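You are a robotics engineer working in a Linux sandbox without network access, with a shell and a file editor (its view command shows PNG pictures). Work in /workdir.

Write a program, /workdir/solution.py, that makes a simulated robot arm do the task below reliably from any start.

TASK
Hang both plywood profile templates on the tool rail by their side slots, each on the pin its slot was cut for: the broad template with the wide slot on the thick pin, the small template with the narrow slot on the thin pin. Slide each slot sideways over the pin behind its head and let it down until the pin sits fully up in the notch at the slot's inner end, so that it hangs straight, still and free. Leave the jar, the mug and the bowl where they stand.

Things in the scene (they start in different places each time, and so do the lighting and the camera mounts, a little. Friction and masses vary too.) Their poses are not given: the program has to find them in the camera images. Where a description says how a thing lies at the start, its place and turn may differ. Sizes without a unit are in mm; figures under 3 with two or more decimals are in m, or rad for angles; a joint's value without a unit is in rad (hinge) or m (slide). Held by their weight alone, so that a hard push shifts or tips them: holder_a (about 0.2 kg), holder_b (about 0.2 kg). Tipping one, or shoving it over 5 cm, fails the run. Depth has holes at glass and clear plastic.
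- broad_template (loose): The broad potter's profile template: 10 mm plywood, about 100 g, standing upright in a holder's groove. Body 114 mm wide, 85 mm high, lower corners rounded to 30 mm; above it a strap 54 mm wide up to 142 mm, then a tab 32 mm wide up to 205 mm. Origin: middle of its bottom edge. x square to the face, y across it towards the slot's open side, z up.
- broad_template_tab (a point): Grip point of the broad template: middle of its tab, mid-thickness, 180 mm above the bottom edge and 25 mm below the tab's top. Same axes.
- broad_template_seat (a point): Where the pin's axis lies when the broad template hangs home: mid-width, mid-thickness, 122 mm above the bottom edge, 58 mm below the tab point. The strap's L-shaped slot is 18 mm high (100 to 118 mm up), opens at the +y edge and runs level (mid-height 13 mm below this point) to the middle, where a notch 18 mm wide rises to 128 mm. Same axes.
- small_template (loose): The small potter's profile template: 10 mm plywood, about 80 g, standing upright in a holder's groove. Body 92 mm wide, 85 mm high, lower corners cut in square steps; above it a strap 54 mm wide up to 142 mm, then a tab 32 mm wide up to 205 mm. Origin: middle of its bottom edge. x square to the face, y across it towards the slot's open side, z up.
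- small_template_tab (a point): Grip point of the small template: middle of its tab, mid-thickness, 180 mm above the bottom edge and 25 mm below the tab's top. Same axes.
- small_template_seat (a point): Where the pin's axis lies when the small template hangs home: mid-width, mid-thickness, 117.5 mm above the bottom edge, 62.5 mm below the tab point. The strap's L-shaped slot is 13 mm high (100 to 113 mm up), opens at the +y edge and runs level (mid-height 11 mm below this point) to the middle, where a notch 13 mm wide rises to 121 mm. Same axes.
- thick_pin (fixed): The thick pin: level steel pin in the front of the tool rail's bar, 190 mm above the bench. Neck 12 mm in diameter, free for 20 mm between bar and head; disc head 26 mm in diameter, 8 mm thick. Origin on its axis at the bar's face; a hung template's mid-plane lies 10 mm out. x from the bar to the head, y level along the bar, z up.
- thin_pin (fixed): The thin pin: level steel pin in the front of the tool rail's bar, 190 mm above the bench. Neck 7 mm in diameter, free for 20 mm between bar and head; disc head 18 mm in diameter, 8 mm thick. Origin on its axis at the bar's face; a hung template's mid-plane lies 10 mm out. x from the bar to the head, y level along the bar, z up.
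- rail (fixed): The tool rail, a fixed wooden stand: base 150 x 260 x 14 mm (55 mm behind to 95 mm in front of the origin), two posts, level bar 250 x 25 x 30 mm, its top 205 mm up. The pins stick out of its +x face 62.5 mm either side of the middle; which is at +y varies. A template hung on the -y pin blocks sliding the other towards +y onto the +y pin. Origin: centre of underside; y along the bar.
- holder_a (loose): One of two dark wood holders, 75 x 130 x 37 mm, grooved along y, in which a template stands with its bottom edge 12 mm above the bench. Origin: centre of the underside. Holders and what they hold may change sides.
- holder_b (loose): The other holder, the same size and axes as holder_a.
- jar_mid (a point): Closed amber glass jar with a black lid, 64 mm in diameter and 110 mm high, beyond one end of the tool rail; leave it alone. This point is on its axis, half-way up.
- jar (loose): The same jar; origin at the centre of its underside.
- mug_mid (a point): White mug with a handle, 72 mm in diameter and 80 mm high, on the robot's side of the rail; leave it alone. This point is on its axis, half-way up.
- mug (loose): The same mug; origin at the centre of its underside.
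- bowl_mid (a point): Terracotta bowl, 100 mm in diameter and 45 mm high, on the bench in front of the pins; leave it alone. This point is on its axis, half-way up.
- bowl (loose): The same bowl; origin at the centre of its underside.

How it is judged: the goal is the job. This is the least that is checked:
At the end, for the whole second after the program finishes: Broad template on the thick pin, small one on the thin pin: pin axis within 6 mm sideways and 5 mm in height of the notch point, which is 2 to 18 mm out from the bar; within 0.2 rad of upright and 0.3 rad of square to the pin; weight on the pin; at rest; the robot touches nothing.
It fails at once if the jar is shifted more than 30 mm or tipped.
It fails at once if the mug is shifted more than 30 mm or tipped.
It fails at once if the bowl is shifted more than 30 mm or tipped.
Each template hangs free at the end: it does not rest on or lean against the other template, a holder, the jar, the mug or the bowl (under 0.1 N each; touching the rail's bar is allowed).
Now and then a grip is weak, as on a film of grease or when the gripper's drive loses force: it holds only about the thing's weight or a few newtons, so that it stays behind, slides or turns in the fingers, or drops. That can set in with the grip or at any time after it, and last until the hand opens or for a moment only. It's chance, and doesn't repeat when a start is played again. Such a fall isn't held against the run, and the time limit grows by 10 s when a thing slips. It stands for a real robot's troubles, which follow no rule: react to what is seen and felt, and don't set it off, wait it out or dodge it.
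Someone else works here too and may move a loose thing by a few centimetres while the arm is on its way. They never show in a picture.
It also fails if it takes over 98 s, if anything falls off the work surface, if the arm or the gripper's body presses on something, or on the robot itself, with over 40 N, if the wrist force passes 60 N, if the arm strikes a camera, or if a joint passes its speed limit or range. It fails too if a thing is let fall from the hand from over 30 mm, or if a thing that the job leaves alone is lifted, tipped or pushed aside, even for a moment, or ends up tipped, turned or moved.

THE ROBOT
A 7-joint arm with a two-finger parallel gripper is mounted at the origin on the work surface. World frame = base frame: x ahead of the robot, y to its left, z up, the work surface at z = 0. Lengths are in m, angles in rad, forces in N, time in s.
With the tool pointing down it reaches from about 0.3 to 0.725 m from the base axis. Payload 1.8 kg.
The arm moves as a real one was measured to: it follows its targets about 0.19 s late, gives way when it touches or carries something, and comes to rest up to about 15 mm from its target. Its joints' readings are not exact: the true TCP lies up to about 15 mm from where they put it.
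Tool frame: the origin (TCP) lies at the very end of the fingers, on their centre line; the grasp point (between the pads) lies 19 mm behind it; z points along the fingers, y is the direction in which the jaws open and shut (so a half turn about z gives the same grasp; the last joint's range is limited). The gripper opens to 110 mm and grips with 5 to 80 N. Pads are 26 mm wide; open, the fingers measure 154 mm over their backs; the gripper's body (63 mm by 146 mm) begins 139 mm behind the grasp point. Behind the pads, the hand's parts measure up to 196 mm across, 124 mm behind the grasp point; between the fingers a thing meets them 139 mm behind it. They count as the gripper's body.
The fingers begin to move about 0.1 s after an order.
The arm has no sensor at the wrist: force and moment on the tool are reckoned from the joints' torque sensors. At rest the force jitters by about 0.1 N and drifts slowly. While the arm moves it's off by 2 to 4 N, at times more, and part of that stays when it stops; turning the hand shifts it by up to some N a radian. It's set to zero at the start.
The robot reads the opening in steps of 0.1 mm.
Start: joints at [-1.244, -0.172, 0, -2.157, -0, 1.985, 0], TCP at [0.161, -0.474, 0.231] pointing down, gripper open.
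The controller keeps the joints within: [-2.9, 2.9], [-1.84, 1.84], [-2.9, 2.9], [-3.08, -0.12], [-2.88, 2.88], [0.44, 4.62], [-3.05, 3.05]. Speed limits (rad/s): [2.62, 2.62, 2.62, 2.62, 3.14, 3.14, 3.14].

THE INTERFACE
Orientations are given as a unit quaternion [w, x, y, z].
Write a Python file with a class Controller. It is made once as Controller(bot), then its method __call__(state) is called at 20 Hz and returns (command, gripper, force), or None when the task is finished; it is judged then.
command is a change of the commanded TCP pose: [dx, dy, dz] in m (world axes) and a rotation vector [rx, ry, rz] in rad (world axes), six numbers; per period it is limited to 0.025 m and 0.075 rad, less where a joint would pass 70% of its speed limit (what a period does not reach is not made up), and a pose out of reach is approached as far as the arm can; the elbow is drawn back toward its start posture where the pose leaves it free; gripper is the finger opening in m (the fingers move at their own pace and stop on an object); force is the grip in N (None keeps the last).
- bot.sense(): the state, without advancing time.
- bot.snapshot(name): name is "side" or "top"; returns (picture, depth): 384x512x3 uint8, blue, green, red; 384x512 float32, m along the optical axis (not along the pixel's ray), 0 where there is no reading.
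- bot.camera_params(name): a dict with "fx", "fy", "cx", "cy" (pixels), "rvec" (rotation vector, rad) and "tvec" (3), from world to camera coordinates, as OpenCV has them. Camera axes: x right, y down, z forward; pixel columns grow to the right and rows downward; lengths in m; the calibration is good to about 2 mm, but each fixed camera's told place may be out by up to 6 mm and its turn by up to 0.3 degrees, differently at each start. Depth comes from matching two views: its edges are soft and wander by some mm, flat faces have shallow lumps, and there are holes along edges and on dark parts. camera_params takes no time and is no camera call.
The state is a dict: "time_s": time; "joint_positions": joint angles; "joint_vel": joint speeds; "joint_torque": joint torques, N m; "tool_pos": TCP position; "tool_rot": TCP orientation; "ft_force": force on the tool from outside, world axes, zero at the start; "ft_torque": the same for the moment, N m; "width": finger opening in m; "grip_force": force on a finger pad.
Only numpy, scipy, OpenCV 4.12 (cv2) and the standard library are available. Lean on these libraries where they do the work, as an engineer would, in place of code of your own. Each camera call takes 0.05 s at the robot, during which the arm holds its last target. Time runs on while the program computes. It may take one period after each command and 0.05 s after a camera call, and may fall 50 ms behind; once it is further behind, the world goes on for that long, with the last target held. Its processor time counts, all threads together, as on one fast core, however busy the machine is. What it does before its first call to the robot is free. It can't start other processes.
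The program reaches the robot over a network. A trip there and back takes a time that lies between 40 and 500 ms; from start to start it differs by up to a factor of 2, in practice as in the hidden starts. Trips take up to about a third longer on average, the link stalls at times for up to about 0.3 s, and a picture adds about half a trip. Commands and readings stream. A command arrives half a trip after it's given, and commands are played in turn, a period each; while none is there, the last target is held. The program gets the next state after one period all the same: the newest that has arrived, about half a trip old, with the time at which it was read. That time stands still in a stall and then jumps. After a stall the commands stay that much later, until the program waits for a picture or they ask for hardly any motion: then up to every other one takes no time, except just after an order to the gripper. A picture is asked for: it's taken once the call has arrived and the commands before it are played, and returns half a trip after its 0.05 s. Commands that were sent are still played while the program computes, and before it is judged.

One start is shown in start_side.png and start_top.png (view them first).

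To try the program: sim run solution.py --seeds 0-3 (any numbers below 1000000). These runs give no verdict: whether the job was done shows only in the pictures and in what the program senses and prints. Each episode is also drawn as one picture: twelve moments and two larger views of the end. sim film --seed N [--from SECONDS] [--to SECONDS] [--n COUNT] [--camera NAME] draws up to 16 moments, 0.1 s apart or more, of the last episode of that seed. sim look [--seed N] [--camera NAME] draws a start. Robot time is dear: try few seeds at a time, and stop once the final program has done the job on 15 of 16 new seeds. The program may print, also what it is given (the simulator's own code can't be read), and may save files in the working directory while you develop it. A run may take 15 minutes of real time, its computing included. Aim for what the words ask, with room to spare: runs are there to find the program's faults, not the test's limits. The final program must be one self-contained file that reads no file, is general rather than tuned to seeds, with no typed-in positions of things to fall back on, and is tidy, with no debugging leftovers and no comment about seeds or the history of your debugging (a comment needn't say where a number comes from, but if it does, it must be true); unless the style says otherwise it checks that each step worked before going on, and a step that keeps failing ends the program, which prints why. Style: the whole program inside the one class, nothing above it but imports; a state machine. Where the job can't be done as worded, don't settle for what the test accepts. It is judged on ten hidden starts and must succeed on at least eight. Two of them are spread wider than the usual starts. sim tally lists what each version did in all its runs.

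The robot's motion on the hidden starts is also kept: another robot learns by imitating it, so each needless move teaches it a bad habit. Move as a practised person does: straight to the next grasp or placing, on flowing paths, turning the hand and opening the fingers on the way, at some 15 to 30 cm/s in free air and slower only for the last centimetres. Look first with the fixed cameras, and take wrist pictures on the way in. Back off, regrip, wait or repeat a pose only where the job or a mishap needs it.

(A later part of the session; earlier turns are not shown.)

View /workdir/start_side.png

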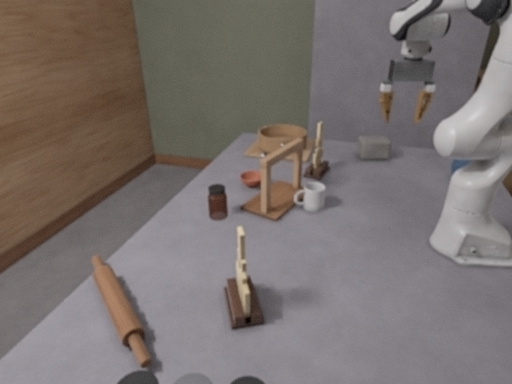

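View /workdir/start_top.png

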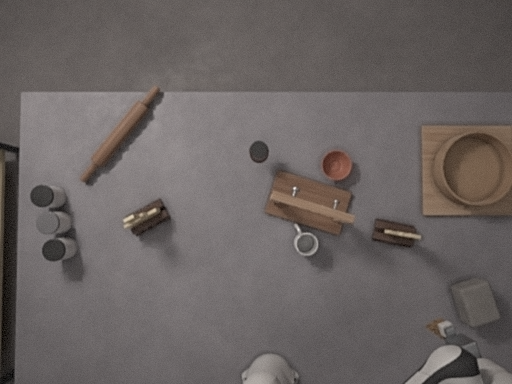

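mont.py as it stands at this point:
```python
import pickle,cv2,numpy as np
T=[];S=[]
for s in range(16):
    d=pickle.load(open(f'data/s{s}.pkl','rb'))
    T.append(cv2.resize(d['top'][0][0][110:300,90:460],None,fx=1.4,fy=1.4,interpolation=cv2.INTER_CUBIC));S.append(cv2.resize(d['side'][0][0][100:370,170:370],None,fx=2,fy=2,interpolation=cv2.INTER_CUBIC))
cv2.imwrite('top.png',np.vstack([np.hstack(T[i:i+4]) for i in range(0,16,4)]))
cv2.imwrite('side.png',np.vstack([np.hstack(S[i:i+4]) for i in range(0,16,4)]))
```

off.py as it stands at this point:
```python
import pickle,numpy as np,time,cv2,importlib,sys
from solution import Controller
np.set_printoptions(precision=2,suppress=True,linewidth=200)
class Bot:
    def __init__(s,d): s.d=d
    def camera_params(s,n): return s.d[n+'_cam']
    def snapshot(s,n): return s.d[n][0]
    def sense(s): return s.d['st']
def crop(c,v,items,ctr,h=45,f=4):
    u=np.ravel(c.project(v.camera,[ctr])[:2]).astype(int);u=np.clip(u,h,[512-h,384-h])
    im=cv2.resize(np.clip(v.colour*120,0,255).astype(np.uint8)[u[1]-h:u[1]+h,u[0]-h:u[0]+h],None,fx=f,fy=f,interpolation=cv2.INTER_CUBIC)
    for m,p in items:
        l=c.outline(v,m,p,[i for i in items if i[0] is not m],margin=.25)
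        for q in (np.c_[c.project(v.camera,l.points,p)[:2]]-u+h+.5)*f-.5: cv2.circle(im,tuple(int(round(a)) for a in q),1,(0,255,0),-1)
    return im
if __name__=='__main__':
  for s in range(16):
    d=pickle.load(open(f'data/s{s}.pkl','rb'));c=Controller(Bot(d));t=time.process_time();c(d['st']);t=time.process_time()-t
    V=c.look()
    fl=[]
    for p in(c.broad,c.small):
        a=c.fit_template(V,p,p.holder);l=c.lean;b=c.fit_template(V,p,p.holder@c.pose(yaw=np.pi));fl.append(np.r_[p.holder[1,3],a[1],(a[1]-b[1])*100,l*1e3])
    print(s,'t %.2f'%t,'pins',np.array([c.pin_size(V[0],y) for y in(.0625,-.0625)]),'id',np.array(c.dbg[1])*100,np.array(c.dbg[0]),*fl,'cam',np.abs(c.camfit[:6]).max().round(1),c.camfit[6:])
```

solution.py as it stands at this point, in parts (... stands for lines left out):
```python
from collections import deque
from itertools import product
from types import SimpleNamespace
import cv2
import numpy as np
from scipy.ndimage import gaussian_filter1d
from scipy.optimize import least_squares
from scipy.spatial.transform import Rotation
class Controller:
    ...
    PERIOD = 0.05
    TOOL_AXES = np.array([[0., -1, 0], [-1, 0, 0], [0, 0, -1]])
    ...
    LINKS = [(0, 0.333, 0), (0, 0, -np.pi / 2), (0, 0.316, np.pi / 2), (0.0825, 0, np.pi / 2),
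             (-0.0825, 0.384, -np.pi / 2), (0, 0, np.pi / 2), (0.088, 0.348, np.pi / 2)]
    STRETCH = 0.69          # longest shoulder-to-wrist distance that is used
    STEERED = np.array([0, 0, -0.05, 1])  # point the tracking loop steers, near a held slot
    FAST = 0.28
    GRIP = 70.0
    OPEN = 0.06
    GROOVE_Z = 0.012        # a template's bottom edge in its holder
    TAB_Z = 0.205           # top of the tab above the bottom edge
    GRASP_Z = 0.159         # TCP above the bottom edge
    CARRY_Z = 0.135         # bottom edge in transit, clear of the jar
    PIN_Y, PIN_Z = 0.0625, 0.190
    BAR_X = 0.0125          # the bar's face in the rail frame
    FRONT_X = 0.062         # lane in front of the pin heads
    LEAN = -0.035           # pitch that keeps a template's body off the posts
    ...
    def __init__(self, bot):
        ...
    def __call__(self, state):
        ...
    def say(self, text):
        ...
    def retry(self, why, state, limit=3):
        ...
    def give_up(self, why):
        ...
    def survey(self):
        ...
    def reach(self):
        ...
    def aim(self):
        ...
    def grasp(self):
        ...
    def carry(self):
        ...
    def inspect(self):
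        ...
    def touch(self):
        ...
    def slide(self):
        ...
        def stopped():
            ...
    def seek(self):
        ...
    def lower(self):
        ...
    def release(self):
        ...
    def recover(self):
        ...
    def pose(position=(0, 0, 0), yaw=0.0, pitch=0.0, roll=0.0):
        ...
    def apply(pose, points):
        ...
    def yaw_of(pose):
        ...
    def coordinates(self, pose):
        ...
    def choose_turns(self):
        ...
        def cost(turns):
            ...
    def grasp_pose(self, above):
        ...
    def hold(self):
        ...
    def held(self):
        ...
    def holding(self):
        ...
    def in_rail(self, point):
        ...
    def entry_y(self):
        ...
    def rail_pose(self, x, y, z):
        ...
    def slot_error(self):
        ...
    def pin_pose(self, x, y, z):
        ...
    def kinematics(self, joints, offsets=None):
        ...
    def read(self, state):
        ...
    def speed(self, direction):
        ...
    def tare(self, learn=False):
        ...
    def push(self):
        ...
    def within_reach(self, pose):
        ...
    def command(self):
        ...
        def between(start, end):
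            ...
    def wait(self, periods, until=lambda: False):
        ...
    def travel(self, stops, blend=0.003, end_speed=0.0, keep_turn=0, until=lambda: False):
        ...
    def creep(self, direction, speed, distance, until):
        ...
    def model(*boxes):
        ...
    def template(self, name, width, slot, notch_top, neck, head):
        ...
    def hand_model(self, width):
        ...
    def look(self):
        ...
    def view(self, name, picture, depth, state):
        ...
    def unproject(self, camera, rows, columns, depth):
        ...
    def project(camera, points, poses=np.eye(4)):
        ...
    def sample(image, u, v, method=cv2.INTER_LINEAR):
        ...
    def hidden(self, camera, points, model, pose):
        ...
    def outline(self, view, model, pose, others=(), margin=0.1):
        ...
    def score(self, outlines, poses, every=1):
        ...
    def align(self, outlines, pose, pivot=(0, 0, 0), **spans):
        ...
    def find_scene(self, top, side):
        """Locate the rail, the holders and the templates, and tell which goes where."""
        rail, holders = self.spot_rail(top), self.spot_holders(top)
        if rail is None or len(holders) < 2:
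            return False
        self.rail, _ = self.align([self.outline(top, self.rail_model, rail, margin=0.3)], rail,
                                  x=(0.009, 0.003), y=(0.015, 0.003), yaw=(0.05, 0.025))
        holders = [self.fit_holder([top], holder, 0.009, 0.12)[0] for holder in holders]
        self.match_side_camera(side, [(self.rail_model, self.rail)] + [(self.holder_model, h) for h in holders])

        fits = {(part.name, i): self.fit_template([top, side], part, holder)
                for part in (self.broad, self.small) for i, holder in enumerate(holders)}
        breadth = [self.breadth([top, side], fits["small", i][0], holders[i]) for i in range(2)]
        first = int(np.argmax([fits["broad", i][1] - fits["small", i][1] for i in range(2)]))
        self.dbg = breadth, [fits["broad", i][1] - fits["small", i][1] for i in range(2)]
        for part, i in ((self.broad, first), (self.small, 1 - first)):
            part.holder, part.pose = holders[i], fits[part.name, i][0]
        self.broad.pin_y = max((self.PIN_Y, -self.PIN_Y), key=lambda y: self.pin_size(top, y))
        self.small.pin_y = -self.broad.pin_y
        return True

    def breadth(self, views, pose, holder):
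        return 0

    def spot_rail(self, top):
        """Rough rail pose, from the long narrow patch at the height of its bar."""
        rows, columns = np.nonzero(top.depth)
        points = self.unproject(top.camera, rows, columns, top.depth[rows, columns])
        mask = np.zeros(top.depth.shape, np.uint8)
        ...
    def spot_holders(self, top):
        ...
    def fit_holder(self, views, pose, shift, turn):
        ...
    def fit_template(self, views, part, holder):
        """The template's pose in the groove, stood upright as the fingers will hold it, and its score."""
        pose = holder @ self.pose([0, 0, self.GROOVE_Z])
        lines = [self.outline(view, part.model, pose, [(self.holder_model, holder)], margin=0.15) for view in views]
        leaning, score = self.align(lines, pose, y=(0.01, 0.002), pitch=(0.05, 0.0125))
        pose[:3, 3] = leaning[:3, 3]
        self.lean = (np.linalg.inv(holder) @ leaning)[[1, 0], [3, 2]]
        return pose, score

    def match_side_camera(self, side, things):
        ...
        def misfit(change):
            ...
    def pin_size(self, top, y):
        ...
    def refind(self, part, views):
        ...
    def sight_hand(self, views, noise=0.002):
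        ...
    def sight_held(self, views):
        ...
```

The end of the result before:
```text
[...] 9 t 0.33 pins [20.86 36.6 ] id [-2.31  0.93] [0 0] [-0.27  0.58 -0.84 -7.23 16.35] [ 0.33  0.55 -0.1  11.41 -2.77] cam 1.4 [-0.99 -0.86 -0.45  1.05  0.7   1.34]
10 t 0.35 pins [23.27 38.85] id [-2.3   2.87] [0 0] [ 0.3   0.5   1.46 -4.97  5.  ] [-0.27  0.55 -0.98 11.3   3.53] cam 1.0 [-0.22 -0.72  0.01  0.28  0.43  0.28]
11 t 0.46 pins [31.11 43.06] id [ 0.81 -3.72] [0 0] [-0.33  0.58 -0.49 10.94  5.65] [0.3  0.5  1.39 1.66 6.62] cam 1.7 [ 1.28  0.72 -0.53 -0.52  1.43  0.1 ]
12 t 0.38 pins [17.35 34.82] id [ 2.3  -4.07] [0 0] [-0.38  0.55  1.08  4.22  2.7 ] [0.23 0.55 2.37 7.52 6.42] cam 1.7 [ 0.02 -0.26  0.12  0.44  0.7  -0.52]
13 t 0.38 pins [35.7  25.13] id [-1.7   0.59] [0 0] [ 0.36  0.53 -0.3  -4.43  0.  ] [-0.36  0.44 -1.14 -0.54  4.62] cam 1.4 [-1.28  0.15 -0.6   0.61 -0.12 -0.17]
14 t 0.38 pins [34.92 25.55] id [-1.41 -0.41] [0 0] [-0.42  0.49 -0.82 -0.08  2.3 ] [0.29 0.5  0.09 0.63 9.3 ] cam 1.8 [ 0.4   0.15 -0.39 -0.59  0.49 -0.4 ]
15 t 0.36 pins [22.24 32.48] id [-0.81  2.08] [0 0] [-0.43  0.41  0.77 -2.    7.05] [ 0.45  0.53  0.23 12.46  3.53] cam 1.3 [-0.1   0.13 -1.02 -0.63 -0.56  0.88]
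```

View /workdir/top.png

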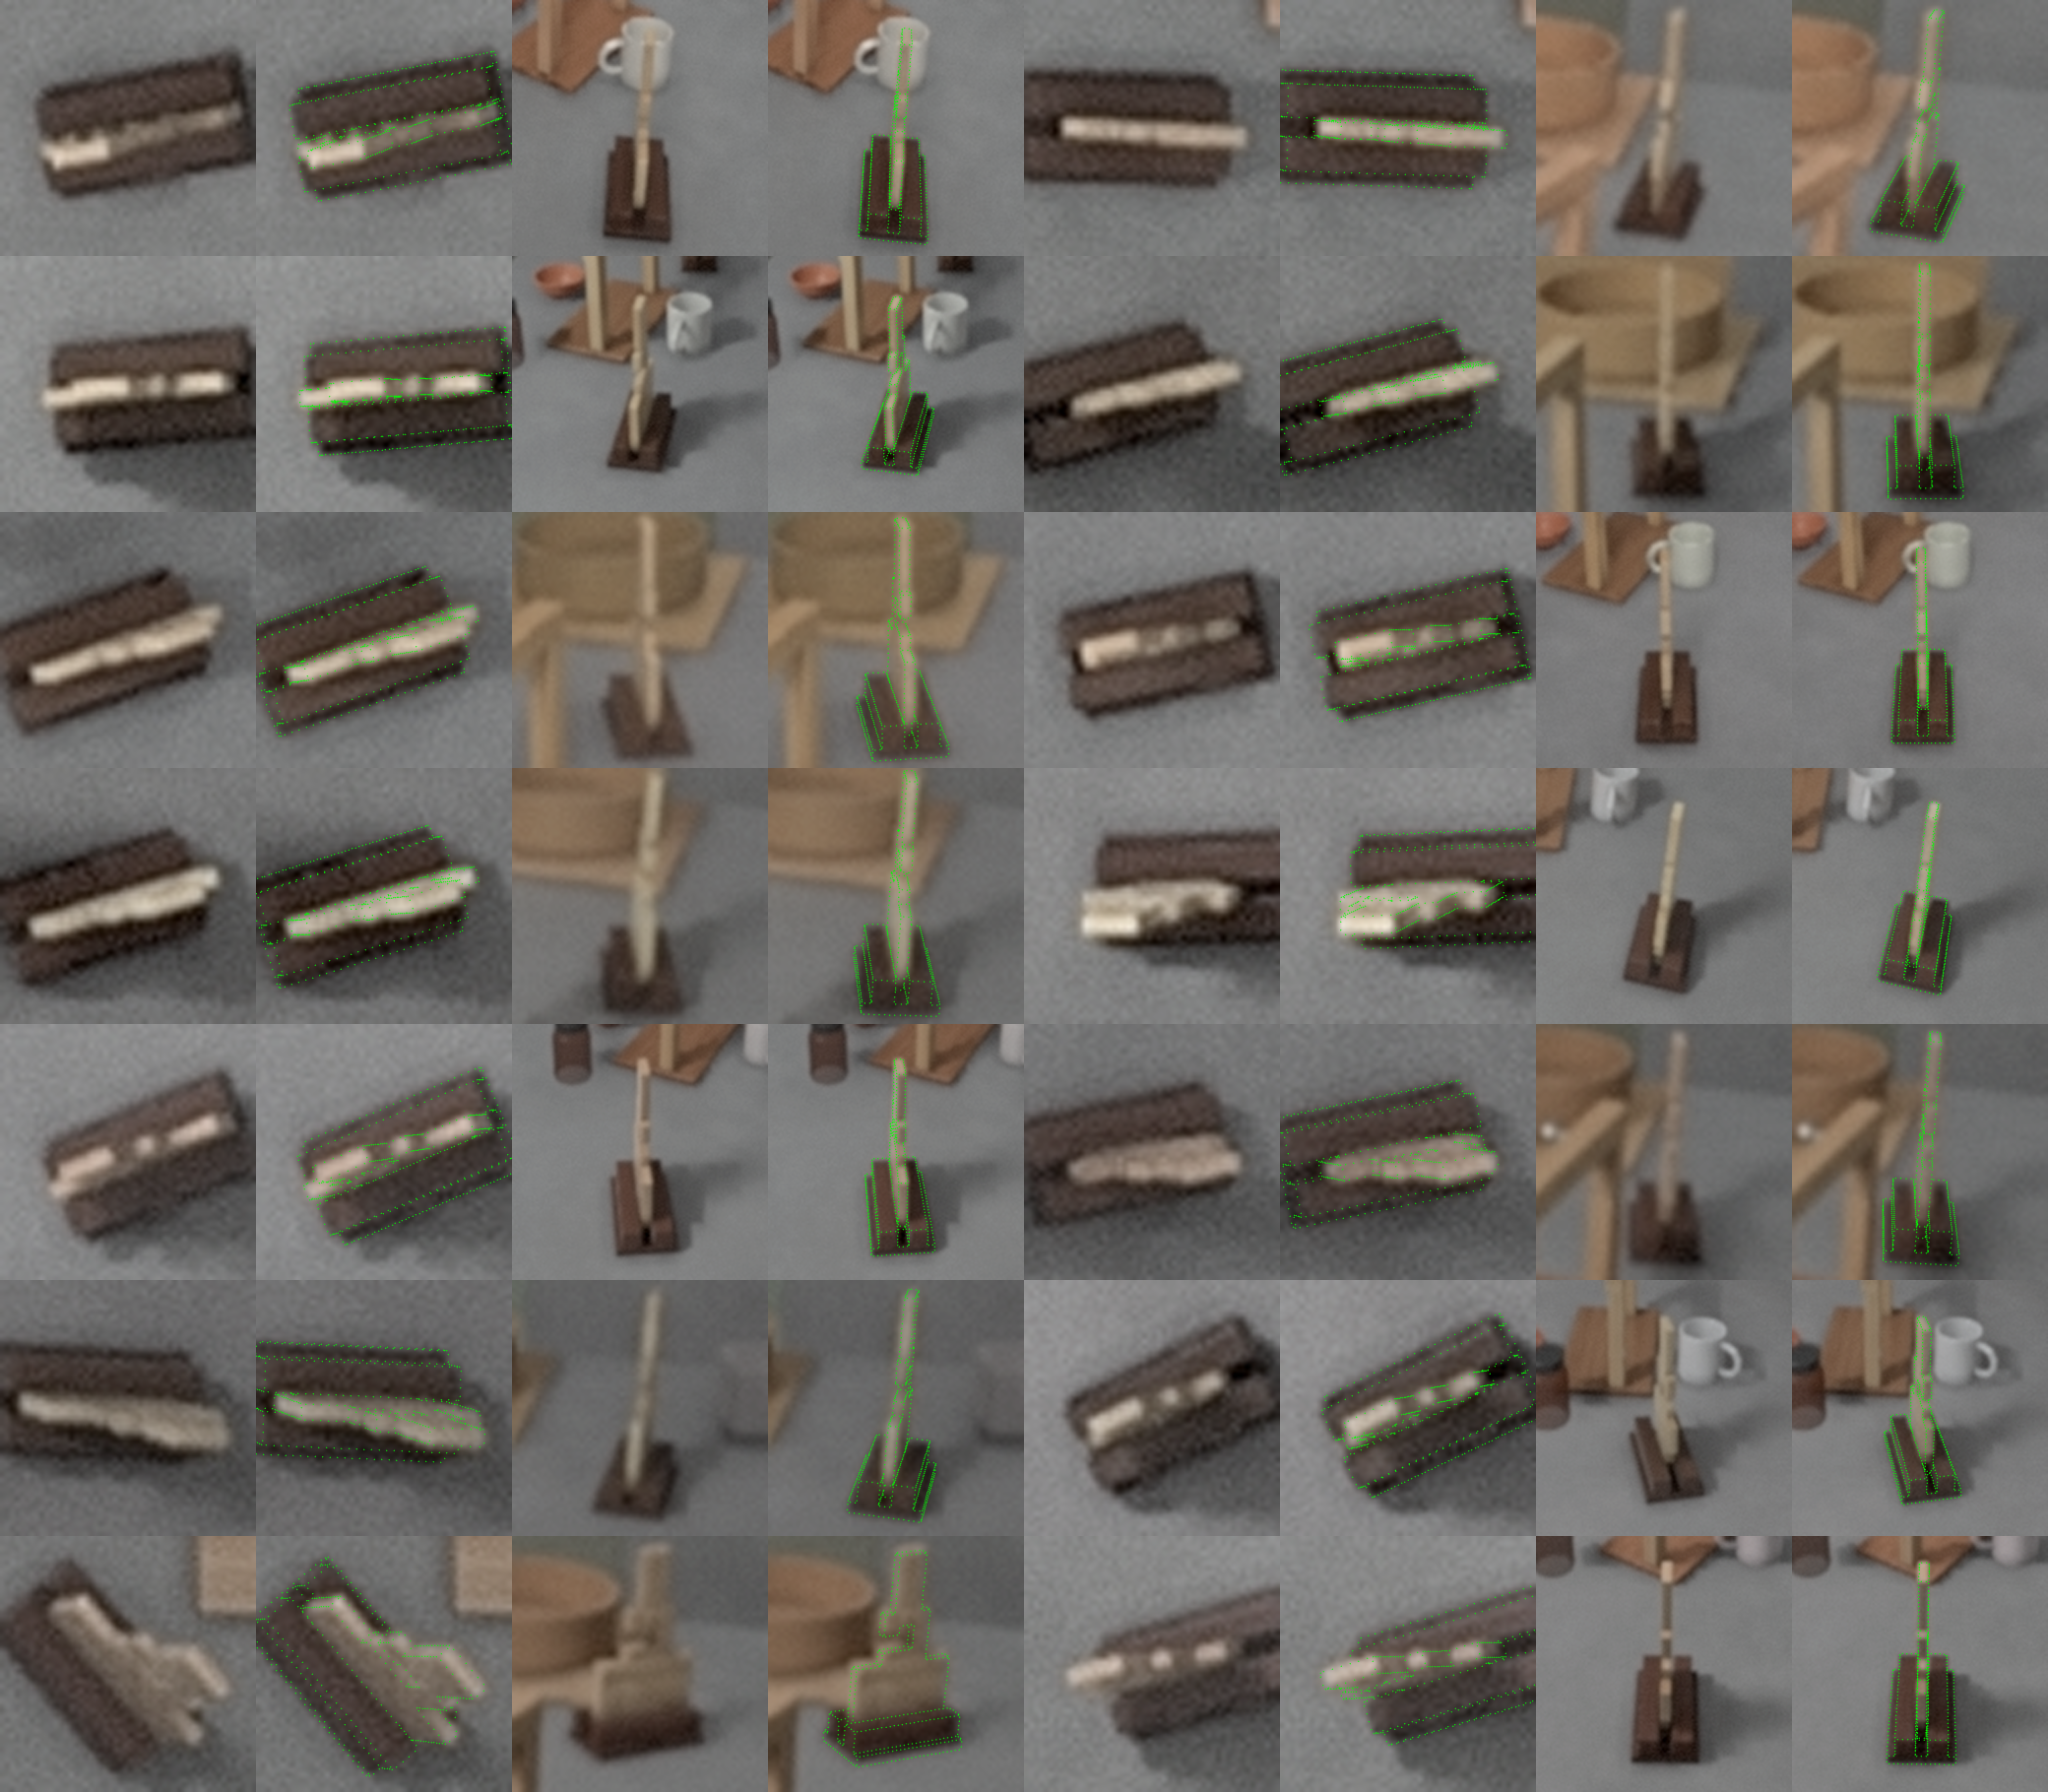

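```bash
cd /workdir; sed -i 's/y=(0.01, 0.002), pitch=(0.05, 0.0125)/y=(0.016, 0.002), pitch=(0.0375, 0.0125)/' solution.py; cat > off3.py <<'E'
from off import *
import io,contextlib
for s in range(16):
    d=pickle.load(open(f'data/s{s}.pkl','rb'));c=Controller(Bot(d))
    with contextlib.redirect_stdout(io.StringIO()): c(d['st'])
    V=c.look();A=[];Y=[];Bq=[]
    for H in(c.broad.holder,c.small.holder):
        a=[];b=[]
        for p in(c.broad,c.small):
            pose,_=c.fit_template(V,p,H);L=[c.outline(v,p.model,pose,[(c.holder_model,H)],margin=.15) for v in V]
            for l in L:
                u,v,_=c.project(l.view.camera,l.points,pose);u2,v2,_=c.project(l.view.camera,l.points+[0,.003,0],pose);du,dv=u2-u,v2-v
                l.length=l.length*(l.across*[du*du,du*dv,dv*dv]).sum(0)
            q,sc=c.align(L,pose,y=(.016,.002),pitch=(.0125,.0125));a.append(sc);Y.append([(np.linalg.inv(H)@k)[1,3]*1e3 for k in(pose,q)])
            # region test
            if p is c.small: ps=q
            else: pb=q
        A.append(a[0]-a[1])
    print(s,np.array(c.dbg[1])*100,np.array(A)*100,Y[0],Y[3])
E
python3 off3.py | sed 's/np.float64//g; s/\(\.[0-9]\)[0-9]\{4,\}/\1/g'
```

```text
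0 [ 2.43 -2.58] [ 6.77 -3.02] [(4.3), (6.7)] [(0.9), (1.2)]
1 [ 0.34 -1.51] [ 4.6  -1.65] [(-11.0), (-10.6)] [(0.3), (0.1)]
2 [ 2.47 -1.57] [ 5.13 -1.34] [(-3.8), (-3.5)] [(3.2), (4.6)]
3 [ 1.92 -3.21] [  5.78 -15.19] [(-9.1), (-9.2)] [(-2.6), (-4.6)]
4 [ 0.83 -3.62] [ 7.06 -4.17] [(4.0), (4.0)] [(-7.0), (-5.9)]
5 [ 2.16 -0.16] [ 7.48 10.8 ] [(0.9), (0.7)] [(-10.0), (0.6)]
6 [-3.69  1.86] [ 4.79 -6.06] [(5.2), (4.1)] [(3.1), (-0.1)]
7 [ 2.54 -2.4 ] [15.14  6.51] [(-5.3), (-5.6)] [(-10.2), (-19.0)]
8 [-0.7   3.37] [8.91 0.42] [(8.7), (9.1)] [(5.2), (-6.9)]
9 [-2.08  0.18] [11.75 -5.69] [(-9.2), (-3.5)] [(11.3), (11.2)]
10 [-2.3   2.87] [ 4.02 -0.09] [(-4.9), (-6.2)] [(11.3), (7.7)]
11 [ 0.81 -3.72] [ 4.42 -5.46] [(11.2), (13.7)] [(1.6), (1.5)]
12 [ 2.32 -4.07] [ 4.63 -5.05] [(4.2), (3.7)] [(7.5), (7.8)]
13 [-1.7   0.59] [ 4.27 -3.67] [(-4.4), (-4.4)] [(-0.5), (0.0)]
14 [-1.41 -0.41] [ 3.63 -5.08] [(-0.0), (-3.2)] [(0.6), (0.8)]
15 [-0.81  2.08] [ 4.12 -6.56] [(-2.0), (-2.0)] [(12.5), (12.2)]
```

```bash
cd /workdir; cat > off3.py <<'E'
from off import *
import io,contextlib
from itertools import product
ims=[]
for s in range(16):
    d=pickle.load(open(f'data/s{s}.pkl','rb'));c=Controller(Bot(d))
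    with contextlib.redirect_stdout(io.StringIO()): c(d['st'])
    V=c.look();A=[];Y=[];top=V[0]
    for H in(c.broad.holder,c.small.holder):
        u,v,_=c.project(top.camera,[[0,0,.1]],H);ctr=np.round([u[0],v[0]])
        B,G,R=cv2.split(cv2.resize(cv2.getRectSubPix(top.colour,(65,65),tuple(map(float,ctr))),None,fx=4,fy=4,interpolation=cv2.INTER_CUBIC))
        p=np.minimum(np.clip((G-.75)/.15,-1,1),np.clip((R-B-.13)/.06,-1,1));ims.append(((p+1)*127).astype(np.uint8))
        a=[]
        for part in(c.broad,c.small):
            C=np.array([list(product(*b)) for b in part.model.boxes[1:]]);C[...,2]=np.maximum(C[...,2],.025);S=[];ys=np.arange(-.016,.0161,.001)
            for y in ys:
                u,v,_=c.project(top.camera,C.reshape(-1,3)+[0,y,.012],H);px=np.round(((np.c_[u,v]-ctr+32.5)*4-.5)).astype(np.int32).reshape(-1,8,2)
                m=np.zeros(p.shape,np.uint8)
                for q in px: cv2.fillConvexPoly(m,cv2.convexHull(q),1)
                S.append(p[m>0].sum()/16)
            a.append(max(S));Y.append(ys[np.argmax(S)]*1e3)
        A.append(a[0]-a[1])
    print(s,np.array(c.dbg[1])*100,np.array(A),np.array([Y[0],Y[3]]),np.array([(np.linalg.inv(p.holder)@p.pose)[1,3]*1e3 for p in(c.broad,c.small)]))
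cv2.imwrite('top.png',np.vstack([np.hstack(ims[i:i+8]) for i in range(0,32,8)]))
E
python3 off3.py
```

View /workdir/top.png

```text
0 [ 2.43 -2.58] [ 17.19 -23.75] [ 7. 13.] [4.36 0.96]
1 [ 0.34 -1.51] [  4.08 -11.97] [-8.  2.] [-11.1    0.37]
2 [ 2.47 -1.57] [ 12.8  -15.73] [-4.  1.] [-3.9   3.23]
3 [ 1.92 -3.21] [ 15.27 -30.23] [-10.  -4.] [-9.13 -2.63]
4 [ 0.83 -3.62] [ 17.73 -27.31] [ 6. -6.] [ 4.03 -7.06]
5 [ 2.16 -0.16] [ 17.2  -13.34] [  3. -11.] [  0.97 -10.09]
6 [-3.69  1.86] [ -1.14 -34.87] [6. 3.] [5.23 3.2 ]
7 [ 2.54 -2.4 ] [ 18.42 -26.27] [-5. -9.] [ -5.36 -10.26]
8 [-0.7   3.37] [ -1.69 -13.6 ] [13. -2.] [8.76 5.28]
9 [-2.08  0.18] [ 12.86 -33.52] [-2. 15.] [-9.23 11.39]
10 [-2.3   2.87] [ 10.14 -22.92] [-2. 13.] [-4.97 11.38]
11 [ 0.81 -3.72] [  3.13 -26.89] [13.  4.] [11.23  1.66]
12 [ 2.32 -4.07] [ 25.37 -22.84] [ 6. 12.] [4.22 7.52]
13 [-1.7   0.59] [ 11.52 -29.06] [-4.  2.] [-4.43 -0.54]
14 [-1.41 -0.41] [  0.09 -30.54] [2. 3.] [-0.08  0.63]
15 [-0.81  2.08] [ 11.9 -22.7] [-2. 11.] [-2.   12.55]
```

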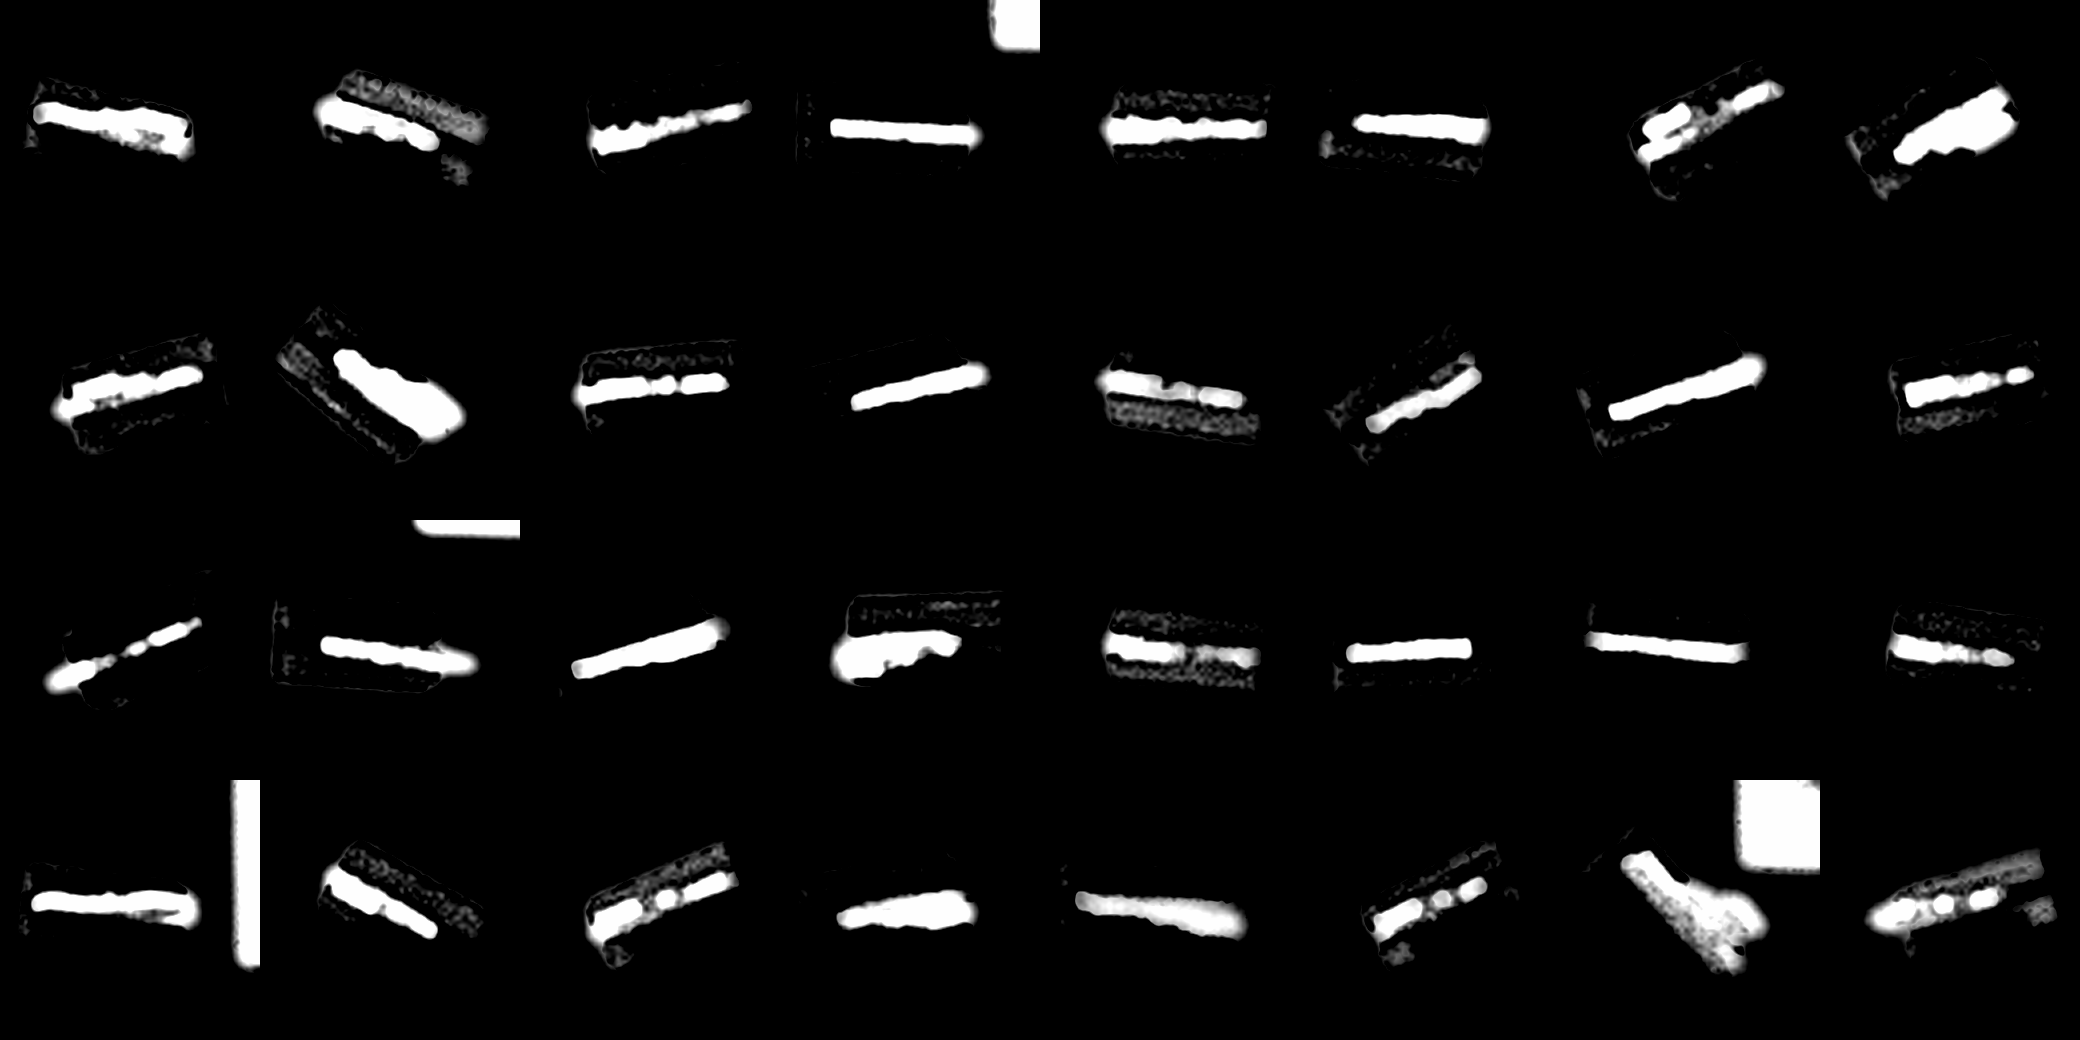

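```bash
cd /workdir; python3 - <<'E'
s=open('solution.py').read()
a=s.index("        fits = {(part.name, i)");b=s.index("        self.broad.pin_y = max(")
s=s[:a]+'''        parts = (self.broad, self.small)
        fits = [[self.fit_template([top, side], part, holder) for holder in holders] for part in parts]
        match = np.array([[500 * score + self.plywood_cover(top, part, holder) for (_, score), holder in zip(row, holders)]
                          for part, row in zip(parts, fits)])
        self.say(f"id margin {np.trace(match) - np.trace(match[::-1]):.0f}")
        order = (0, 1) if np.trace(match) > np.trace(match[::-1]) else (1, 0)
        for part, row, i in zip(parts, fits, order):
            part.holder, part.pose = holders[i], row[i][0]
'''+s[b:]
s=s.replace('''    def breadth(self, views, pose, holder):
        return 0
''','''    def plywood_cover(self, top, part, holder):
        """Plywood pixels less other pixels in the template's silhouette, at its best place in the groove."""
        centre = np.ravel(self.project(top.camera, [[0, 0, 0.1]], holder)[:2]).round()
        patch = cv2.resize(cv2.getRectSubPix(top.colour, (65, 65), centre.tolist()), None, fx=4, fy=4)
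        blue, green, red = cv2.split(patch)
        plywood = np.clip(np.minimum((green - 0.75) / 0.15, (red - blue - 0.13) / 0.06), -1, 1)
        corners = np.vstack([list(product(*box)) for box in part.model.boxes[1:]])
        covers = []
        for y in np.arange(-0.016, 0.017, 0.002):
            pixels = np.column_stack(self.project(top.camera, corners + [0, y, self.GROOVE_Z], holder)[:2])
            silhouette = np.zeros(plywood.shape, np.uint8)
            for box in ((pixels - centre + 32.5) * 4).astype(np.int32).reshape(-1, 8, 2):
                cv2.fillConvexPoly(silhouette, cv2.convexHull(box), 1)
            covers.append(plywood[silhouette > 0].sum() / 16)
        return max(covers)
''')
open('solution.py','w').write(s)
E
cat > go.sh <<'E'
cd /workdir; cat solution.py wrap.py > dev.py; sim run dev.py --seeds $1 | tee -a runs.txt
E
sed -i "s/'id',np.array(c.dbg\[1\])\*100,np.array(c.dbg\[0\]),//" off.py; python3 off.py | grep margin | xargs; sh go.sh 0-2
```

```text
0.0 s id margin 65 0.0 s id margin 24 0.0 s id margin 48 0.0 s id margin 68 0.0 s id margin 67 0.0 s id margin 38 0.0 s id margin -62 0.0 s id margin 67 0.0 s id margin -30 0.0 s id margin -56 0.0 s id margin -59 0.0 s id margin 52 0.0 s id margin 75 0.0 s id margin -50 0.0 s id margin -25 0.0 s id margin -49
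seed 0: ran (33.67 s, 0.4 s of it while the program computed)
  peaks (forces smoothed over 0.04 s; joint_speed as a share of its limit): {'wrist_N': 7.47, 'joint_speed': 0.39}
  printed:
    LOG /workdir/logs/361788265.pkl
      0.4 s  id margin 24
      0.4 s  hand 0.43 [91, 255] innov [ 6.53  8.98 -8.09] total [ 6.53  8.98 -7.79]
      2.8 s  hand 0.54 [63, 255] innov [ 3.31  7.27 -2.05] total [ 5.79 12.44 -7.25]
      2.8 s  refind 0.51 0.51 [ 0.18 -1.36] [ 0.18 -1.36]
      2.8 s  template 0.57 [0.   0.02]
      8.1 s  hand 0.46 [29, 249] innov [ 0.7  -5.09 -4.53] total [ -0.23   5.44 -11.42]
     10.0 s  touch True [  4.68 -55.64   1.14] [ 2.33 -0.04 -0.82]
     13.1 s  slide [10.    1.4  -0.26] [-1.98 -2.25  1.07]
     14.3 s  lower True [  6.29   0.84 -11.16] [-1.74  3.35  5.2 ] drop 0.011
     17.7 s  hand 0.43 [67, 213] innov [ 0.21 -1.62 -6.93] total [ -2.93   2.72 -15.41]
     17.7 s  refind 0.49 0.49 [-0.04  0.23] [-0.04  0.23]
     17.7 s  template 0.56 [-0.01  0.01]
     23.5 s  hand 0.47 [34, 251] innov [-0.73  1.43  0.22] total [ -0.68   9.72 -10.05]
     24.9 s  touch True [  4.88 -56.72   1.4 ] [ 1.97  0.39 -1.49]
     28.1 s  slide [10.52 -2.62 -0.67] [-2.68 -3.26  1.9 ]
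     29.8 s  lower True [  5.25  -8.05 -13.09] [-1.6   4.82  3.91] drop 0.013
     32.3 s  both templates hang
seed 1: ran (37.91 s, 0.43 s of it while the program computed)
  peaks (forces smoothed over 0.04 s; joint_speed as a share of its limit): {'wrist_N': 7.33, 'joint_speed': 0.44}
  printed:
    LOG /workdir/logs/399122896.pkl
      0.5 s  id margin 66
      0.5 s  hand 0.36 [91, 255] innov [ 0.92 17.2  -7.21] total [ 0.92 17.2  -6.91]
      3.4 s  hand 0.52 [36, 255] innov [  5.81 -20.64 -11.06] total [  4.41 -14.88 -16.63]
      3.4 s  refind 0.43 0.43 [-4.7   1.12] [-4.7   1.12]
      3.4 s  template 0.50 [0.01 0.02]
      6.4 s  broad template: no firm grip
      7.9 s  hand 0.50 [43, 255] innov [-5.95 19.72  0.52] total [ -4.74  12.03 -12.82]
      7.9 s  refind 0.42 0.42 [-0.62  1.43] [-0.62  1.43]
      7.9 s  template 0.48 [0.01 0.02]
     13.7 s  hand 0.39 [0, 235] innov [-3.19 -2.28 -1.5 ] total [ -4.28  -3.27 -15.15]
     15.1 s  touch True [  0.7  -58.1    0.66] [ 1.74  1.51 -0.03]
     18.0 s  slide [3.44 2.19 0.49] [-1.75 -3.84  1.42]
     19.5 s  lower True [  2.82   1.75 -13.71] [-1.39  3.76  3.06] drop 0.013
     23.1 s  hand 0.45 [52, 240] innov [-13.81  11.19   4.97] total [-16.37   7.66  -8.99]
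     23.1 s  refind 0.42 0.42 [-2.77 -6.35] [-2.77 -6.35]
     23.1 s  template 0.57 [0.01 0.03]
     28.5 s  hand 0.42 [10, 256] innov [  2.84 -19.18  -5.54] total [ -2.   -15.18 -19.47]
     29.3 s  touch True [ 37.49 -56.29  -2.95] [ 1.33 -0.7  -0.05]
     32.9 s  slide [38.44 12.76 -0.17] [-0.24  0.08  0.81]
     34.2 s  lower True [ 38.58  12.72 -18.31] [-0.76 -0.72  0.26] drop 0.011
     36.5 s  both templates hang
seed 2: ran (35.49 s, 0.36 s of it while the program computed)
  peaks (forces smoothed over 0.04 s; joint_speed as a share of its limit): {'wrist_N': 8.25, 'joint_speed': 0.27}
  printed:
    LOG /workdir/logs/214138062.pkl
      0.6 s  id margin 48
      0.6 s  hand 0.48 [90, 255] innov [ 8.34  6.23 -8.37] total [ 8.34  6.23 -8.07]
      5.4 s  hand 0.54 [52, 223] innov [ 0.95 -2.12 -1.53] total [-0.45  1.03 -6.42]
      5.4 s  refind 0.49 0.49 [ 0.16 -0.  ] [ 0.16 -0.  ]
      5.4 s  template 0.61 [-0.  0.]
     11.1 s  hand 0.49 [10, 241] innov [ 5.51 -9.81 -6.96] total [  6.3   -6.58 -13.17]
     12.6 s  touch True [  6.44 -54.75   1.4 ] [ 2.08  2.36 -1.41]
     15.1 s  slide [ 7.37 -6.9  -3.13] [-0.91 -7.02  1.59]
     16.6 s  lower True [  7.6   -7.23 -13.05] [-3.38  5.37  3.53] drop 0.013
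     20.6 s  hand 0.52 [26, 255] innov [1.57 5.59 0.1 ] total [ 5.4   5.51 -9.06]
     20.6 s  refind 0.45 0.45 [-0.04  2.9 ] [-0.04  2.9 ]
     20.6 s  template 0.49 [-0.    0.02]
     25.5 s  hand 0.50 [32, 255] innov [-2.84 14.83  3.74] total [ 0.47 16.77 -5.46]
     27.3 s  touch True [  2.9  -52.66   1.78] [ 2.6   0.48 -0.61]
     30.4 s  slide [ 4.07 -4.95 -2.4 ] [-2.98 -2.1   0.52]
     31.7 s  lower True [  5.58  -6.77 -11.37] [1.25 3.55 3.99] drop 0.011
     34.1 s  both templates hang
seed 0 drawn, picture: /workdir/pics/film_20_0.png
seed 1 drawn, picture: /workdir/pics/film_20_1.png
seed 2 drawn, picture: /workdir/pics/film_20_2.png
3 run
```

```bash
cd /workdir; cat > rp.py <<'E'
from off import *
def load(name):
    log,pics,mem=pickle.load(open(f'logs/{name}.pkl','rb'));return log,pics,mem
def restore(mem):
    c=Controller(None);c.__dict__.update(pickle.loads(mem));c.say=lambda t:print('   ',t);return c
def looks(name):
    log,pics,mem=load(name)
    for i in range(0,len(pics),2):
        if pics[i]['phase']=='survey': continue
        c=restore(pics[i+1]['mem'])
        yield pics[i]['phase'],c,[c.view(p['name'],p['pic'],p['dep'],p['st']) for p in pics[i:i+2]]
E
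cat > h.py <<'E'
from rp import *
rows=[]
for n in sys.argv[1:]:
    r=[]
    for ph,c,V in looks(n):
        if ph not in('aim','inspect'): continue
        c.state=V[1].state;c.hand=c.kinematics(c.state['joint_positions']);c.sight_hand(V);m=c.hand_model(c.state['width'])
        print(ph,[np.abs(v.state['joint_vel']).max().round(3) for v in V],(V[0].state['tool_pos']-V[1].state['tool_pos'])*1e3)
        r.append(np.vstack([crop(c,v,[(m,c.last_hand)],c.last_hand[:3,3]+[0,0,.17],50,4) for v in V]))
    rows.append(np.hstack(r[-4:]))
cv2.imwrite('top.png',np.vstack(rows))
E
python3 h.py 399122896 214138062
cat > w.py <<'E'
from rp import *
for n in sys.argv[1:]:
    log,pics,mem=load(n);c=restore(mem);R=c.rail[:3,:3];print(n,[p.turn for p in(c.broad,c.small)],c.broad.pin_y)
    import itertools
    for ph,g in itertools.groupby(log,lambda l:l['phase']):
        g=list(g)
        if ph not in('carry','reach','touch','slide'): continue
        W=np.array([np.r_[l['ft_force']@l['hand'][:3,:3],l['ft_torque']@l['hand'][:3,:3]] for l in g]);D=np.diff(W,axis=0)
        A=np.linalg.lstsq(D[:,:3],D[:,3:],rcond=None)[0];print(ph,np.ravel(A.T)*1000,(D[:,3:]-D[:,:3]@A).std(0)*100)
E
python3 w.py 361788265 399122896 214138062
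```

View /workdir/top.png

```text
    hand 0.52 [36, 255] innov [  5.81 -20.64 -11.06] total [  4.41 -14.88 -16.63]
aim [np.float64(0.114), np.float64(0.008)] [-0.43  3.43 -2.11]
    hand 0.50 [43, 255] innov [-5.95 19.72  0.52] total [ -4.74  12.03 -12.82]
aim [np.float64(0.02), np.float64(0.004)] [ 0.37 -0.18  0.12]
    hand 0.39 [0, 235] innov [-3.19 -2.28 -1.5 ] total [ -4.28  -3.27 -15.15]
inspect [np.float64(0.109), np.float64(0.008)] [ 2.3   2.48 -0.12]
    hand 0.45 [52, 240] innov [-13.81  11.19   4.97] total [-16.37   7.66  -8.99]
aim [np.float64(0.093), np.float64(0.004)] [-4.49  0.18 -2.38]
    hand 0.42 [10, 256] innov [  2.84 -19.18  -5.54] total [ -2.   -15.18 -19.47]
inspect [np.float64(0.075), np.float64(0.005)] [-3.5  -2.48 -2.78]
    hand 0.54 [52, 223] innov [ 0.95 -2.12 -1.53] total [-0.45  1.03 -6.42]
aim [np.float64(0.097), np.float64(0.004)] [-0.9   0.15 -1.84]
    hand 0.49 [10, 241] innov [ 5.51 -9.81 -6.96] total [  6.3   -6.58 -13.17]
inspect [np.float64(0.093), np.float64(0.011)] [ 2.29 -1.25 -1.85]
    hand 0.52 [26, 255] innov [1.57 5.59 0.1 ] total [ 5.4   5.51 -9.06]
aim [np.float64(0.057), np.float64(0.006)] [-3.42 -0.5  -1.98]
    hand 0.50 [32, 255] innov [-2.84 14.83  3.74] total [ 0.47 16.77 -5.46]
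inspect [np.float64(0.022), np.float64(0.003)] [-0.56  0.67 -0.14]
361788265 [0, 0] -0.0625
reach [  -5.16  170.09   -5.68 -169.09   -1.14  -52.91    5.45   48.84    0.42] [2.39 1.71 0.92]
carry [   0.    173.05    1.14 -162.82    5.29  -33.08    8.91   45.19    1.57] [3.92 7.51 1.42]
touch [  -1.83  173.18   -0.83 -171.88   21.81  -18.47   10.54   44.97    4.85] [2.19 6.85 1.16]
slide [ -18.42  197.15  -21.52 -183.27   13.43  -36.67   12.54   34.82    4.44] [6.9  3.95 1.15]
reach [  -1.81  173.75   -9.7  -166.15   -9.14  -41.72    8.9    44.     -1.49] [1.84 2.53 1.04]
carry [  -7.48  170.53   -7.28 -219.03  -11.76  -23.39    9.21   38.02    3.56] [ 5.02 17.82  1.87]
touch [  13.81  169.49  -18.25 -214.73   14.9    -4.06    8.32   40.95    2.52] [1.62 8.3  1.39]
slide [ -15.16  225.05  -11.29 -175.02   13.8   -32.14    9.38   37.26   -1.22] [8.85 5.02 1.71]
399122896 [0, 0] 0.0625
reach [  3.47  26.4  -79.08 -24.4    2.28  25.26  77.72 -23.05   0.83] [1.72 1.63 1.31]
reach [ -1.78  29.81 -71.98 -42.37  -6.96   4.45  70.64 -18.18 -10.05] [2.03 1.45 1.17]
carry [-17.89  32.34 -69.96 -75.83  -6.23  19.56  70.08 -23.96  -0.18] [ 7.88 12.49  2.41]
touch [ -6.57  24.34 -72.63 -27.18   1.65  23.48  77.39 -25.    -1.19] [1.96 0.96 0.84]
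slide [-12.87  44.8  -80.37 -41.14   2.05  24.7   75.48 -22.67   1.28] [5.87 4.89 1.38]
reach [ -0.63  28.36 -76.21 -25.78   3.1   19.05  79.71 -25.    -1.25] [2.47 2.3  1.56]
carry [ -13.35   28.69  -77.3  -146.55   10.58  -18.91   57.38  -25.13  -11.33] [ 5.09 33.07  4.69]
touch [-21.26  20.96 -86.19 -30.36  -0.98  15.78  72.42 -24.37  -3.77] [2.59 1.49 1.11]
slide [ -2.1   23.15 -78.66 -26.52   1.06  22.74  78.23 -23.75  -2.14] [1.6  1.63 1.21]
214138062 [3.141592653589793, 3.141592653589793] 0.0625
reach [  1.46 -38.07   8.22  37.28   0.23  75.71  -6.4  -75.15   0.37] [1.84 2.07 1.41]
carry [-26.06 -22.81   8.72 -38.63  35.35  77.87 -10.8  -74.74  -0.23] [10.27 29.58  2.17]
touch [ -5.99 -47.88   7.45  12.19 -20.85  52.78 -10.56 -80.48  -2.78] [2.37 7.74 1.24]
slide [  1.    17.62  38.85  30.1   -6.18  68.68  -7.62 -63.95   8.07] [22.77  8.41  4.33]
reach [ -0.39 -37.18   7.44  38.34   1.43  74.89  -7.52 -76.37  -1.74] [3.04 2.47 1.53]
carry [  6.78 -44.32  10.58  37.25   0.32  65.24  -6.27 -75.42   1.1 ] [4.32 6.94 2.16]
touch [  0.22 -40.56   5.52  20.89  -1.43  82.3   -3.64 -80.22  -1.56] [1.97 7.11 1.1 ]
slide [ 11.57 -33.75   5.72   5.57  -4.32  75.66  -2.85 -74.29   0.02] [6.19 7.11 1.63]
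```

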